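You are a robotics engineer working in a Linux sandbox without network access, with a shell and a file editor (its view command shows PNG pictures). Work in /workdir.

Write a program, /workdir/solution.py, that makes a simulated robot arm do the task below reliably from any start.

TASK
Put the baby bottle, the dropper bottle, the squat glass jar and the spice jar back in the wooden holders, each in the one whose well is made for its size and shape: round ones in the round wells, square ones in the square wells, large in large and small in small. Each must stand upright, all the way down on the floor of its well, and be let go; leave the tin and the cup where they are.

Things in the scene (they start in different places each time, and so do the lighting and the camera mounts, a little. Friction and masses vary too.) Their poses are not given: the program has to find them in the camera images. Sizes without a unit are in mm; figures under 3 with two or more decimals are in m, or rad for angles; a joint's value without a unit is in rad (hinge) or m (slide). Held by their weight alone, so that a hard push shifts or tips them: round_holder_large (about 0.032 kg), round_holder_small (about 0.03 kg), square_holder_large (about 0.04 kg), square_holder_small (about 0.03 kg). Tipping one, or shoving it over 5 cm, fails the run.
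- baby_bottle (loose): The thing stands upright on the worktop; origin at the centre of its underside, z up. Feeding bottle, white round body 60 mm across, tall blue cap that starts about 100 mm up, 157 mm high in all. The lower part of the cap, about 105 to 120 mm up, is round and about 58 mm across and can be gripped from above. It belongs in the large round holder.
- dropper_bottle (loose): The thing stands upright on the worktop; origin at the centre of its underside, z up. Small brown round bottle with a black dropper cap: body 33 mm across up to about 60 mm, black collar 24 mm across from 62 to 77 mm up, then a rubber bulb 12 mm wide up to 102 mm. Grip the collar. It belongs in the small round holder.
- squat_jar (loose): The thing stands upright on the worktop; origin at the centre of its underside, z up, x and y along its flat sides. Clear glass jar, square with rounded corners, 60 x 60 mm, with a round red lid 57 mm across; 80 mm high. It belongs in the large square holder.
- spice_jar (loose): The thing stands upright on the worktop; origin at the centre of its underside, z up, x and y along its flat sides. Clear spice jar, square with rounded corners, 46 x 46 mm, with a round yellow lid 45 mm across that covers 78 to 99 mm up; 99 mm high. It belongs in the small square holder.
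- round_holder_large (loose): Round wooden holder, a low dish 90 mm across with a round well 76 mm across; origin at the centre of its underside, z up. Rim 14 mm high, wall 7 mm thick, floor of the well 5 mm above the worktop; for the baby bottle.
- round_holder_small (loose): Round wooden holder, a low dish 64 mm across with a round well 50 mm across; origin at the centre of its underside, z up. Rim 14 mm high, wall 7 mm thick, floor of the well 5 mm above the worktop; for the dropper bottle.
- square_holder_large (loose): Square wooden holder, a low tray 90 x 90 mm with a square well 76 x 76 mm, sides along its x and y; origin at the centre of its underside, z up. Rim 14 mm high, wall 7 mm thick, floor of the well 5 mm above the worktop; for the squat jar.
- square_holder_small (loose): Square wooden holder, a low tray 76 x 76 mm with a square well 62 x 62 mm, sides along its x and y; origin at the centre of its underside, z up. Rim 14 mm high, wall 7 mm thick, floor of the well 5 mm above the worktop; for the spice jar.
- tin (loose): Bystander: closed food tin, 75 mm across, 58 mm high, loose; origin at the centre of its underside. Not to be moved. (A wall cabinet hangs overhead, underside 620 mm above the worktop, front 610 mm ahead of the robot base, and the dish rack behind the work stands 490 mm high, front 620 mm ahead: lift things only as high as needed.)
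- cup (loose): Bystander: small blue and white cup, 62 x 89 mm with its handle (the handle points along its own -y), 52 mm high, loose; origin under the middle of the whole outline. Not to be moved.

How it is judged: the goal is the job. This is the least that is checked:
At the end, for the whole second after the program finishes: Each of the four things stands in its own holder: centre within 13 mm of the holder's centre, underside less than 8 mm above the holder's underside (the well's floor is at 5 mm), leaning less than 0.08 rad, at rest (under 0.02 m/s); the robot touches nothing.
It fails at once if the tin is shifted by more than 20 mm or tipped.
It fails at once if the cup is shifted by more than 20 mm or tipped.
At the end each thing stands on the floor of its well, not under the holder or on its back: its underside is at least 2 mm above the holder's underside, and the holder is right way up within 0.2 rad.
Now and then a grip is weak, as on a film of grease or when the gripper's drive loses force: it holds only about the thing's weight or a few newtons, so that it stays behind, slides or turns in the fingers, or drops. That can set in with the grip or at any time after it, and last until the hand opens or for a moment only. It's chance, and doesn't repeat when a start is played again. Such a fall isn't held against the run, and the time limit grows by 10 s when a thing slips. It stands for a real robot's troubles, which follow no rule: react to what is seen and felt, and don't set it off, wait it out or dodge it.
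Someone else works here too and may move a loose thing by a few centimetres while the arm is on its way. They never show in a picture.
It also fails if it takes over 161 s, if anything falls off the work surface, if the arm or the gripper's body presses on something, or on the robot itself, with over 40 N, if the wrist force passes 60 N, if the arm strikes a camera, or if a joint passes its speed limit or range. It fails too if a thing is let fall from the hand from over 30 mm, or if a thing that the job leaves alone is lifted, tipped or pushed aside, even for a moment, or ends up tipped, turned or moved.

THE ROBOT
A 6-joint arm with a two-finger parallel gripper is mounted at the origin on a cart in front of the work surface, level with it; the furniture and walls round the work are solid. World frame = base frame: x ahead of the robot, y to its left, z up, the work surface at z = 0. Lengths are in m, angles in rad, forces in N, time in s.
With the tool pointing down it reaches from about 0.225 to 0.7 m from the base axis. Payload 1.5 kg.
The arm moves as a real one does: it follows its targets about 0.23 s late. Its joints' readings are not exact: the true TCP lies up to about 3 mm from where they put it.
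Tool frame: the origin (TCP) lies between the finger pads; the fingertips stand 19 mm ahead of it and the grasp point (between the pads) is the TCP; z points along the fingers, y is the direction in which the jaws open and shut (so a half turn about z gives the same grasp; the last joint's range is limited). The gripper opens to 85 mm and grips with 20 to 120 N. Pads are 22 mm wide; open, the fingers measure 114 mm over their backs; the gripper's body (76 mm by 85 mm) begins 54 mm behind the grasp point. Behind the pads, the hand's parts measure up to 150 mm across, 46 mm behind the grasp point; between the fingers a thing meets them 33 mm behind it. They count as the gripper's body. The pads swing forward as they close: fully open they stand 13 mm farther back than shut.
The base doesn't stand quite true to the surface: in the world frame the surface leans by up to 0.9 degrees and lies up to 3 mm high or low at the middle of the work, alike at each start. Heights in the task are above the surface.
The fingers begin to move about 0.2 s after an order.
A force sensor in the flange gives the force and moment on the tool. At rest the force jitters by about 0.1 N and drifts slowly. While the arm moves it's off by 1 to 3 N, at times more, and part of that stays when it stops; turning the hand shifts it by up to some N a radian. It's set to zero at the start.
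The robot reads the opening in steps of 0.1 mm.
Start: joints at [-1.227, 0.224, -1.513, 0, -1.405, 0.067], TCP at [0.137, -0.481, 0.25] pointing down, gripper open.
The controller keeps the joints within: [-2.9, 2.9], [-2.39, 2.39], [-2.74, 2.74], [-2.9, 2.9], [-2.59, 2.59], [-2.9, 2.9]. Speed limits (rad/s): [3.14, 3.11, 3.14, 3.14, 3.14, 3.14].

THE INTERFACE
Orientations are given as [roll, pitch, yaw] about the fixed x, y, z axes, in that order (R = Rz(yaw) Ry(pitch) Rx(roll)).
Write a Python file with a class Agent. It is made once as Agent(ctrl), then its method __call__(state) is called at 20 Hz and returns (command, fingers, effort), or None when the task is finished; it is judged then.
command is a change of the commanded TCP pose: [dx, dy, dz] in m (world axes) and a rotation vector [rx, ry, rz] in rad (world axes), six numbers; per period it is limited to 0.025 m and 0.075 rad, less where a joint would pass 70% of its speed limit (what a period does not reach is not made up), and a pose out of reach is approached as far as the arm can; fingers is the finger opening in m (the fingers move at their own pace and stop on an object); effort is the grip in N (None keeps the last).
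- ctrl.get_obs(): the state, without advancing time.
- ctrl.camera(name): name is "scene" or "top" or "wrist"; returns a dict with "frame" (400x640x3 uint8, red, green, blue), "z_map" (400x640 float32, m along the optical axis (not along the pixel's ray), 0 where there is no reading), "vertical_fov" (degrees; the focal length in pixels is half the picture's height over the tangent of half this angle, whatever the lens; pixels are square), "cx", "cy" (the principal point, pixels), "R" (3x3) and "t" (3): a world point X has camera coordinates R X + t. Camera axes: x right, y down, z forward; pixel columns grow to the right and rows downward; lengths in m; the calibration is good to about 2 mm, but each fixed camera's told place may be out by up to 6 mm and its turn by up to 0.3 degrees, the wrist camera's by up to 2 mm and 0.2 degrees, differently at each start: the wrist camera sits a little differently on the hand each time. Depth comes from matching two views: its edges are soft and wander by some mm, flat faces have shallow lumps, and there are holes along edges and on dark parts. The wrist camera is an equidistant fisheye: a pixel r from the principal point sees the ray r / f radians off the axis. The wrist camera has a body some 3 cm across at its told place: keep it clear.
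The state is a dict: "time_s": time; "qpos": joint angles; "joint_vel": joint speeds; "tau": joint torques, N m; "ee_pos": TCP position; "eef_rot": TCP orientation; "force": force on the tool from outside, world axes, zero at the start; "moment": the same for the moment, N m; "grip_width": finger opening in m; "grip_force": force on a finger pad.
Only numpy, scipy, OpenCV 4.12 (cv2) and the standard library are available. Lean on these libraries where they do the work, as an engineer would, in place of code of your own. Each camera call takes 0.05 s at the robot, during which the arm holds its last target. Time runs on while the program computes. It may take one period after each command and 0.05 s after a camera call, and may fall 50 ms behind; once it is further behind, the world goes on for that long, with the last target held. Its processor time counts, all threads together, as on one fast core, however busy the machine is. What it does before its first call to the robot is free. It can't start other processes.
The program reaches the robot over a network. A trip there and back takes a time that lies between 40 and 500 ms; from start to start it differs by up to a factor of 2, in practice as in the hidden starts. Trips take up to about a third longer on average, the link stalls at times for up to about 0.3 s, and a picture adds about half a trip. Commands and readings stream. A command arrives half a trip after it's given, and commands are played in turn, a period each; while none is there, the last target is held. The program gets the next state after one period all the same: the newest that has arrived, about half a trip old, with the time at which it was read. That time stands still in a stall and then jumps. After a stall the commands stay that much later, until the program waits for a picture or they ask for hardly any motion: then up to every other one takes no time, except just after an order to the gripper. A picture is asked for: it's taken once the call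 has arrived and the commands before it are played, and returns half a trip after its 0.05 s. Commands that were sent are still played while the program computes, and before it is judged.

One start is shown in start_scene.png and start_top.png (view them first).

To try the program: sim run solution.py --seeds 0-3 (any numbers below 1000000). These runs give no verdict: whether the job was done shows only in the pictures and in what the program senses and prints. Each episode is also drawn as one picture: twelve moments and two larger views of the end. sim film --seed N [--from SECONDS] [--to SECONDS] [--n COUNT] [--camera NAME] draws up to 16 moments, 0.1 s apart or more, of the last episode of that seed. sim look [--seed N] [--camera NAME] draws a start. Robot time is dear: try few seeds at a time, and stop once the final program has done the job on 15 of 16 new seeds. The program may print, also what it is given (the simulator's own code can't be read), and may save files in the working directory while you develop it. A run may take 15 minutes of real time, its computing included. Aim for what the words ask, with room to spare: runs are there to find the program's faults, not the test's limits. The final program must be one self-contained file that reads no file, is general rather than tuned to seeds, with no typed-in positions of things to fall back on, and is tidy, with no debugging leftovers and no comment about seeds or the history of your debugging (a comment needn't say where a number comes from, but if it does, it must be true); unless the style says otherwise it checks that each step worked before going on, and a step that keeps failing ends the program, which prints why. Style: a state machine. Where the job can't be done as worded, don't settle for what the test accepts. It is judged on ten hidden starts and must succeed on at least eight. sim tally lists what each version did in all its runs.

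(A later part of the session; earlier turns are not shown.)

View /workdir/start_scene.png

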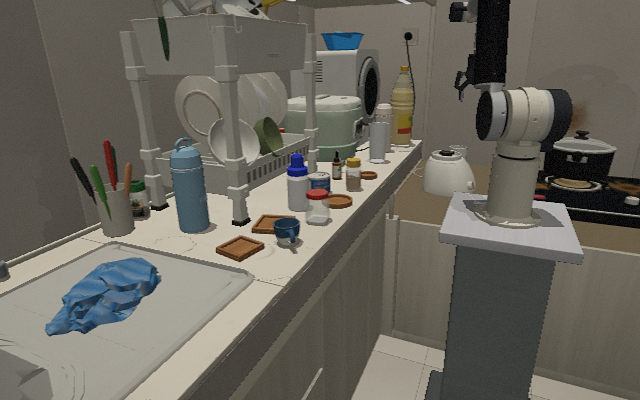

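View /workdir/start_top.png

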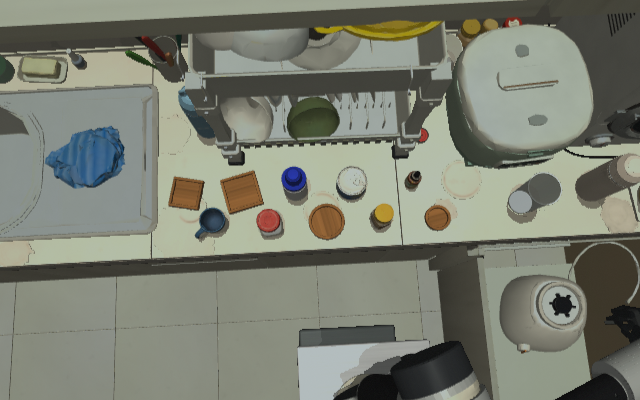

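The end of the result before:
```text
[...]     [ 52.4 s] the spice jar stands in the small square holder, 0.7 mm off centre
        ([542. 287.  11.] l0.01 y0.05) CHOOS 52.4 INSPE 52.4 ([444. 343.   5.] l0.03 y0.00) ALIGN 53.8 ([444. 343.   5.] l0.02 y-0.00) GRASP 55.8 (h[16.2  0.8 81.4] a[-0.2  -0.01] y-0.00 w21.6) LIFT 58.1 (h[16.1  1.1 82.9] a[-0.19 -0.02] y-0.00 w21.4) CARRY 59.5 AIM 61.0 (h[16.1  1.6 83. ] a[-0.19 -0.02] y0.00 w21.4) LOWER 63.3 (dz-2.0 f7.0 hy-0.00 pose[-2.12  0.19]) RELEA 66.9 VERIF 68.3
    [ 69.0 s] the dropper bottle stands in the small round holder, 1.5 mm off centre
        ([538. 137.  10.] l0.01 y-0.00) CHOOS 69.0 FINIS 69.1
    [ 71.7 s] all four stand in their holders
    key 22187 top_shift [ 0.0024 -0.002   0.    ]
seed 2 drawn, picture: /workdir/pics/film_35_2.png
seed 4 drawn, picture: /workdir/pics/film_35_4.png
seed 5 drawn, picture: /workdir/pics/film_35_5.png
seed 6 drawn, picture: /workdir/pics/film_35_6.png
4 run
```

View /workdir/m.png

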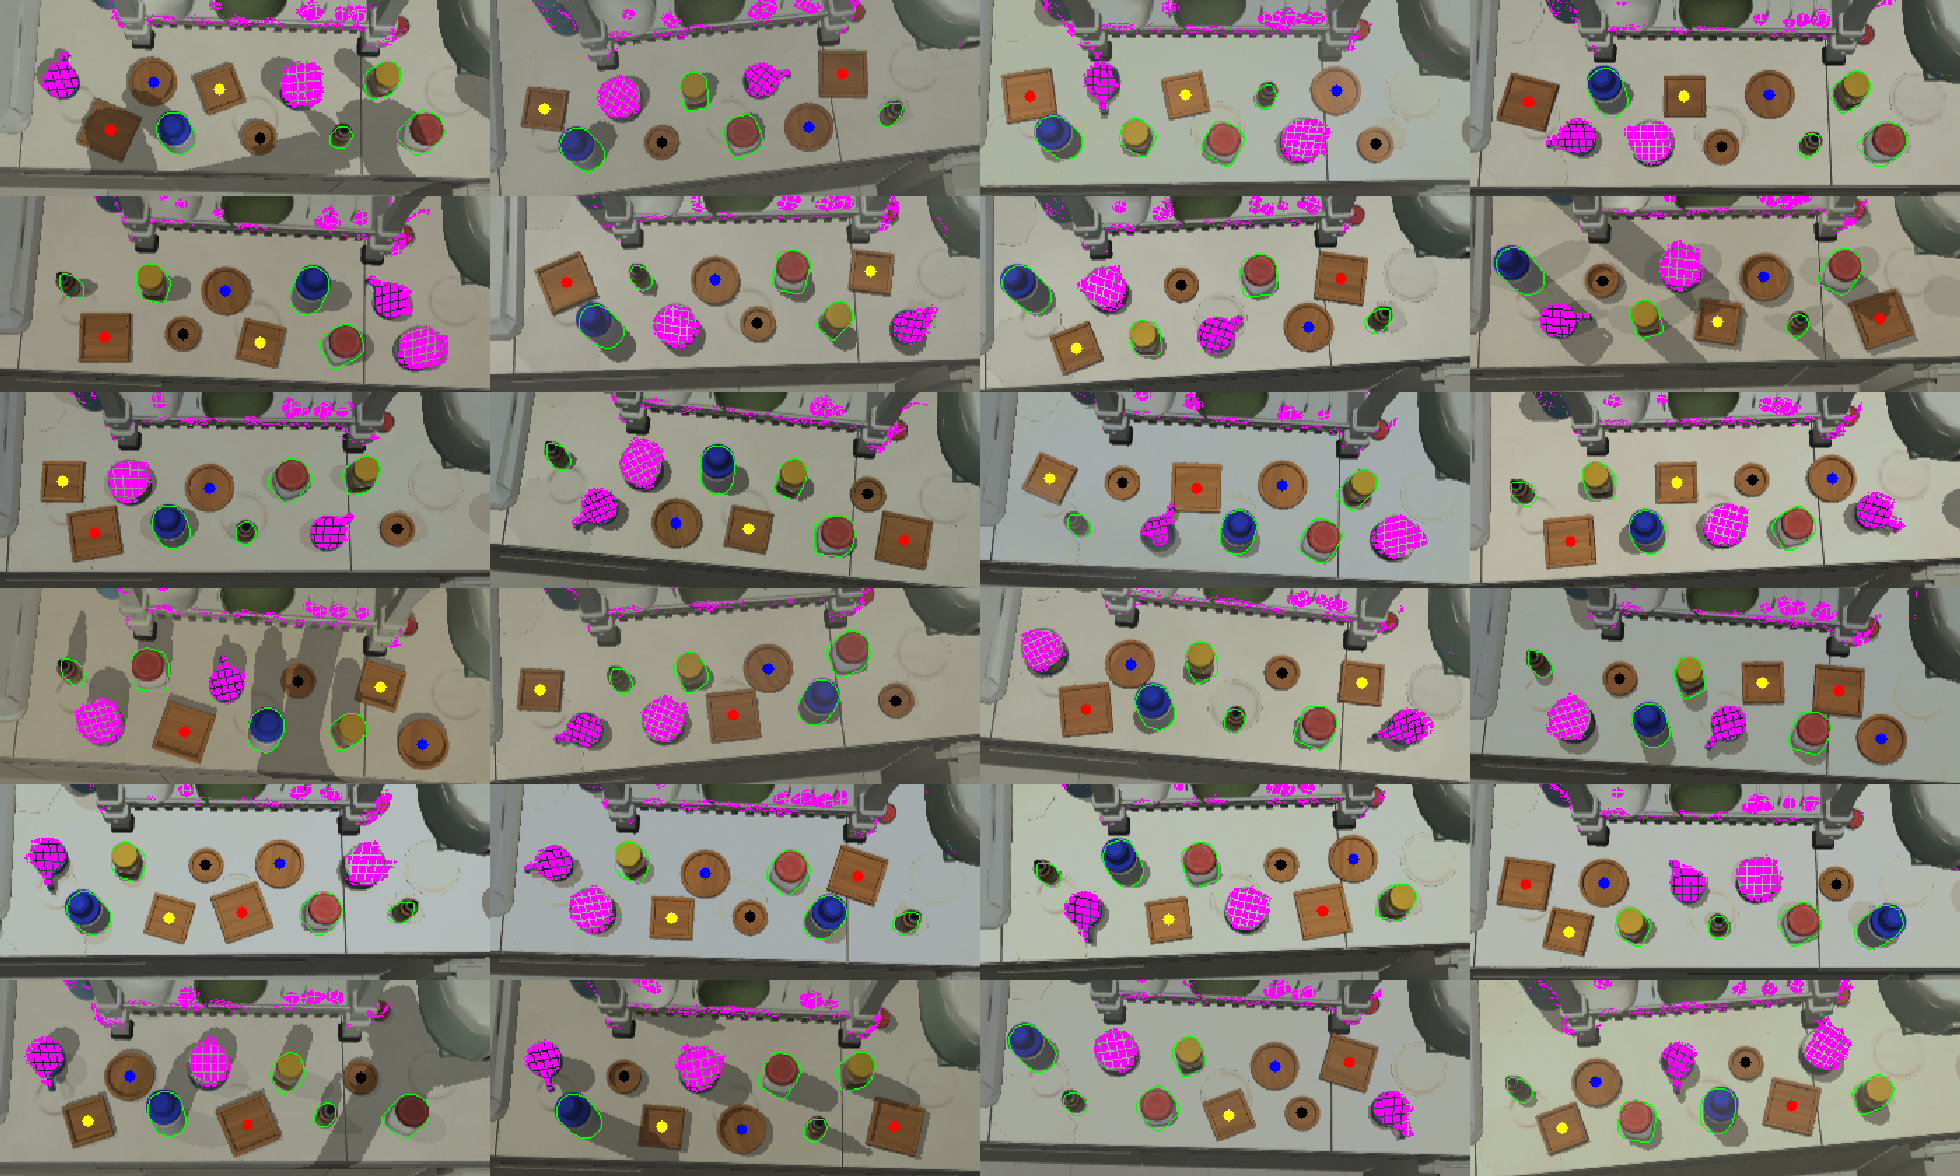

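```bash
cd /workdir; cat > lg.py <<'E'
import pickle,sys,numpy as np
np.set_printoptions(suppress=True,linewidth=200)
L=pickle.load(open('d/l_%s.pkl'%sys.argv[1],'rb'));a,b=float(sys.argv[2]),float(sys.argv[3]);k=int(sys.argv[4]) if len(sys.argv)>4 else 1
for s,c,p,f in [l for l in L if a<=l[0]['time_s']<=b][::k]: print('%.2f'%s['time_s'],c,(s['ee_pos']*1000).round(1),(p[:3]*1000).round(1),p[3:].round(2),s['force'].round(1),round(s['grip_width']*1000,1),round(s['grip_force'],1))
E
python3 lg.py 24079 6.4 10.6 2; python3 lg.py 10971 3 4 2; python3 lg.py 01427 46.9 51.5 3; sim film --seed 5 --from 8.5 --to 10.7 --n 12 --camera wrist
```

View /workdir/pics/part_1_5.png

```text
6.41 GRASP [ 454.7 -206.1  126.3] [ 454.7 -206.1  119.1] [-2.68  0.18] [ 3.3 -2.2  0.4] 85.0 0.0
6.51 GRASP [ 454.7 -206.1  122.5] [ 454.7 -206.1  119.1] [-2.68  0.18] [ 4.6 -2.3  0.3] 85.0 0.0
6.60 GRASP [ 454.8 -206.1  120.9] [ 454.7 -206.1  119.1] [-2.68  0.18] [ 3.5 -2.4  0.2] 85.0 0.0
6.71 GRASP [ 454.9 -206.2  120.2] [ 454.7 -206.1  119.1] [-2.68  0.18] [ 4.  -3.1  0.7] 85.0 0.0
6.81 GRASP [ 454.9 -206.2  120. ] [ 454.7 -206.1  119.1] [-2.68  0.18] [ 3.8 -3.1  0.8] 82.7 0.0
6.89 GRASP [ 454.9 -206.2  119.9] [ 454.7 -206.1  119.1] [-2.68  0.18] [ 3.6 -2.9  0.7] 71.7 0.0
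7.01 GRASP [ 455.1 -206.2  120.1] [ 454.7 -206.1  119.1] [-2.68  0.18] [-0.6  1.5 18.5] 55.3 35.8
7.11 GRASP [ 455.3 -206.3  120.1] [ 454.7 -206.1  119.1] [-2.68  0.18] [ 1.8 -2.7 21.8] 55.3 36.2
7.21 LIFT [ 455.3 -206.3  120.1] [ 454.7 -206.1  120.5] [-2.68  0.18] [ 1.6 -3.  21.9] 55.3 36.2
7.31 LIFT [ 455.3 -206.3  120.1] [ 454.7 -206.1  123.8] [-2.68  0.18] [ 1.8 -3.1 21.9] 55.3 36.2
7.41 LIFT [ 455.3 -206.3  120.1] [ 454.7 -206.1  128.9] [-2.68  0.18] [ 1.8 -3.  21.9] 55.3 36.2
7.51 LIFT [ 455.3 -206.3  120.1] [ 454.7 -206.1  136. ] [-2.68  0.18] [ 1.7 -3.  22. ] 55.3 36.2
7.62 LIFT [ 455.2 -206.3  120.1] [ 454.7 -206.1  142. ] [-2.68  0.18] [ 1.8 -3.4 20.7] 55.3 36.1
7.71 LIFT [ 454.  -205.6  120.4] [ 454.7 -206.1  146.3] [-2.68  0.18] [ 3.2 -3.7 -1.8] 55.2 37.3
7.81 LIFT [ 451.7 -204.   123.6] [ 454.7 -206.1  148.6] [-2.68  0.18] [ 2.5 -2.  -2.9] 55.2 37.3
7.91 LIFT [ 453.5 -204.4  132.4] [ 454.7 -206.1  149.1] [-2.68  0.18] [ 4.  -3.4 -1. ] 55.2 37.3
8.01 LIFT [ 454.7 -205.4  140.3] [ 454.7 -206.1  149.1] [-2.68  0.18] [ 4.  -2.1 -1.3] 55.2 37.3
8.10 LIFT [ 454.9 -205.7  144.8] [ 454.7 -206.1  149.1] [-2.68  0.18] [ 3.1 -1.7 -1.2] 55.2 37.3
8.20 LIFT [ 454.8 -205.9  147.5] [ 454.7 -206.1  149.1] [-2.68  0.18] [ 2.8 -2.3 -1.3] 55.2 37.3
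8.53 CARRY [ 454.7 -206.1  149.3] [ 454.7 -204.9  149.1] [-2.68  0.18] [ 3.6 -2.2 -1.5] 55.2 37.3
8.63 CARRY [ 454.8 -206.1  149.5] [ 454.9 -198.8  149.1] [-2.68  0.18] [ 3.8 -2.2 -1.6] 55.2 37.3
8.73 CARRY [ 454.8 -206.2  149.5] [ 454.4 -187.9  149. ] [-2.68  0.18] [ 3.7 -2.3 -1.6] 55.2 37.3
8.83 CARRY [ 454.9 -206.2  150. ] [ 451.8 -172.3  148.8] [-2.68  0.18] [ 3.4 -2.9 -1.1] 55.2 37.3
8.91 CARRY [ 455.8 -204.9  151.4] [ 448.5 -153.1  148.6] [-2.68  0.18] [ 3.  -3.5 -2.2] 55.2 37.3
9.03 CARRY [ 455.5 -195.6  152. ] [ 448.4 -133.6  148.4] [-2.68  0.18] [ 2.9 -2.8 -1.3] 55.2 37.3
9.13 CARRY [ 453.5 -182.7  150.5] [ 452.3 -114.6  148.2] [-2.68  0.18] [ 3.2 -2.1 -0.5] 55.2 37.3
9.23 CARRY [ 450.8 -166.1  149.9] [460.7 -97.1 148. ] [-2.68  0.18] [ 2.6 -3.1 -1.1] 55.2 37.3
9.28 CARRY [ 449.9 -157.4  149.9] [473.3 -82.3 147.8] [-2.68  0.19] [ 2.1 -3.  -1.1] 55.2 37.3
9.43 CARRY [ 450.8 -130.5  150.1] [488.5 -70.1 147.6] [-2.68  0.19] [ 1.7 -1.9 -2. ] 55.2 37.3
9.53 CARRY [ 454.8 -114.6  150.1] [505.1 -60.  147.4] [-2.68  0.19] [ 3.5 -2.4 -2.1] 55.2 37.3
9.62 CARRY [ 458.9 -102.7  150.2] [520.7 -48.3 147.1] [-2.68  0.19] [ 3.9 -2.3 -1. ] 55.2 37.3
9.73 CARRY [464.3 -90.1 149.5] [531.5 -32.3 146.7] [-2.68  0.19] [2.2 0.2 0.9] 55.1 36.4
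9.83 CARRY [476.3 -78.6 149.6] [538.1 -17.9 146.5] [-2.68  0.19] [ 2.1 -3.   0.2] 54.3 40.7
9.93 CARRY [491.3 -67.6 149.7] [542.6  -7.9 146.3] [-2.68  0.19] [ 2.7 -2.1 -1.6] 54.3 40.7
10.03 CARRY [506.8 -56.3 149.5] [545.   -2.3 145.9] [-2.68  0.19] [ 2.5 -3.2 -0.4] 54.3 40.7
10.13 AIM [519.7 -42.8 148.9] [545.5  -1.2 145.8] [-2.68  0.19] [ 4.1 -1.6 -0.8] 54.3 40.7
10.22 AIM [528.1 -29.7 148.4] [545.5  -1.2 145.8] [-2.68  0.19] [ 4.  -2.3 -2.4] 54.3 40.7
10.32 AIM [535.  -17.4 148.1] [545.5  -1.2 145.8] [-2.68  0.19] [ 3.4 -1.7 -0.8] 54.3 40.7
10.43 AIM [540.3  -8.8 147.5] [545.5  -1.2 145.8] [-2.68  0.19] [ 3.  -0.7 -1.6] 54.3 40.7
3.04 INSPECT [346.6 -95.3 221.9] [407.4  22.9 210.9] [-2.33  0.17] [-0.7 -2.7  0.4] 85.0 0.0
3.14 INSPECT [362.1 -65.  219.9] [416.6  40.  209.6] [-2.36  0.18] [-0.8 -2.6  0.3] 85.0 0.0
3.23 INSPECT [374.8 -37.2 215.6] [421.7  49.4 208.1] [-2.38  0.18] [-1.2 -4.4 -1.1] 85.0 0.0
3.34 INSPECT [390.9  -5.9 212.9] [422.7  51.3 207.8] [-2.38  0.18] [ 0.5 -1.7  1. ] 85.0 0.0
3.44 INSPECT [402.9  18.3 211.1] [422.7  51.3 207.8] [-2.38  0.18] [-2.2 -0.5  0.4] 85.0 0.0
3.52 INSPECT [410.1  32.6 209.7] [422.7  51.3 207.8] [-2.38  0.18] [-0.6 -1.   0.5] 85.0 0.0
3.64 INSPECT [415.7  44.4 208.2] [422.7  51.3 207.8] [-2.38  0.18] [-2.  -1.8  0.4] 85.0 0.0
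3.99 ALIGN [421.8  50.4 208.3] [424.1  51.7 207.8] [-2.39  0.18] [-1.7 -1.5 -0. ] 85.0 0.0
46.91 LOWER [451.3 214.  108.1] [451.2 214.4 107.2] [-2.28  0.19] [-0.5  4.2 -0.8] 21.7 34.3
47.08 LOWER [451.  214.3 107.6] [451.2 214.4 105.2] [-2.28  0.19] [-0.3  3.3 -1. ] 21.7 34.3
47.23 LOWER [450.8 214.4 107. ] [451.2 214.4 102.2] [-2.28  0.19] [-0.4  3.  -1.1] 21.7 34.3
47.27 LOWER [450.7 214.4 106.9] [451.2 214.4 100.2] [-2.28  0.19] [-0.3  2.9 -1.2] 21.7 34.3
47.53 LOWER [450.1 213.9 104.5] [451.2 214.4  99.7] [-2.28  0.19] [-0.8  3.2 -0.7] 21.7 34.3
47.67 LOWER [450.6 214.  103.6] [451.2 214.4  99.7] [-2.28  0.19] [-0.3  3.4 -1.2] 21.7 34.3
47.83 LOWER [451.9 214.5 102.5] [451.2 214.4  99.7] [-2.28  0.19] [ 0.3  4.3 -1.6] 21.7 34.3
47.98 LOWER [452.5 214.7 101.8] [451.2 214.4  99.7] [-2.28  0.19] [ 0.7  4.4 -0.9] 21.7 34.3
48.13 LOWER [451.7 214.3 100.8] [451.2 214.4  99.7] [-2.28  0.19] [-0.4  3.9 -1.8] 21.7 34.3
48.28 LOWER [451.5 214.2 100.5] [451.2 214.4  98.8] [-2.28  0.19] [-0.3  3.8 -1.7] 21.7 34.3
48.42 LOWER [451.4 214.2 100.4] [451.2 214.4  96.9] [-2.28  0.19] [-0.1  4.  -1.6] 21.7 34.3
48.58 LOWER [451.4 214.1 100. ] [451.2 214.4  95.2] [-2.28  0.19] [ 0.2  3.9 -1.4] 21.7 34.3
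48.73 LOWER [451.4 214.1  98.6] [451.2 214.4  94.7] [-2.28  0.19] [ 0.2  4.2 -1.8] 21.7 34.3
48.88 LOWER [451.4 214.   97. ] [451.2 214.4  94.7] [-2.28  0.19] [ 0.6  4.1 -1. ] 21.7 34.3
49.03 LOWER [451.3 213.9  95.7] [451.2 214.4  94.6] [-2.28  0.19] [ 0.3  3.8 -0.9] 21.7 34.3
49.18 LOWER [451.4 213.9  95.4] [451.2 214.4  94.1] [-2.28  0.19] [-0.1  3.9 -0.7] 21.7 34.3
49.33 LOWER [451.4 213.9  95.4] [451.2 214.4  93.5] [-2.28  0.19] [-0.   4.  -0.6] 21.7 34.3
49.48 LOWER [451.4 213.9  95. ] [451.2 214.4  93.2] [-2.28  0.19] [ 0.3  3.6 -0.6] 21.7 34.3
49.62 LOWER [451.4 213.9  94.5] [451.2 214.4  93.2] [-2.28  0.19] [ 0.9  4.  -0.8] 21.7 34.3
49.78 LOWER [451.4 213.9  94. ] [451.2 214.4  93. ] [-2.28  0.19] [ 0.5  4.  -0.7] 21.7 34.3
49.92 LOWER [451.4 213.9  93.9] [451.2 214.4  92.4] [-2.28  0.19] [ 0.3  3.8 -0.3] 21.7 34.3
50.08 LOWER [451.5 213.9  93.8] [451.2 214.4  91.8] [-2.28  0.19] [ 0.5  3.7 -0.3] 21.7 34.3
50.23 LOWER [451.3 214.1  93.3] [451.2 214.4  91.7] [-2.28  0.19] [-0.   3.7 -0.8] 21.7 34.3
50.38 LOWER [451.3 214.1  92.8] [451.2 214.4  91.7] [-2.28  0.19] [-0.2  4.2 -1.3] 21.7 34.3
50.53 LOWER [451.5 214.3  92.7] [451.2 214.4  91.3] [-2.28  0.19] [0.1 4.4 1.1] 21.7 34.5
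50.68 LOWER [451.6 214.3  92.7] [451.2 214.4  90.7] [-2.28  0.19] [0.1 4.8 2.1] 21.7 34.6
50.83 LOWER [451.7 214.4  92.6] [451.2 214.4  90.2] [-2.28  0.19] [-0.4  4.9  5. ] 21.7 34.9
50.98 LOWER [451.9 214.5  92.6] [451.2 214.4  90.2] [-2.28  0.19] [-1.2  5.1  8.7] 21.7 35.3
51.12 RELEASE [452.1 214.7  92.5] [451.2 214.4  90.2] [-2.28  0.19] [-2.   4.9 12.7] 21.7 35.7
51.28 RELEASE [452.2 214.7  92.5] [451.2 214.4  90.2] [-2.28  0.19] [-2.2  5.  14.2] 21.7 35.8
51.42 RELEASE [452.2 214.7  92.5] [451.2 214.4  90.2] [-2.28  0.19] [0.2 4.5 8.7] 22.2 21.6
picture: /workdir/pics/part_1_5.png
```

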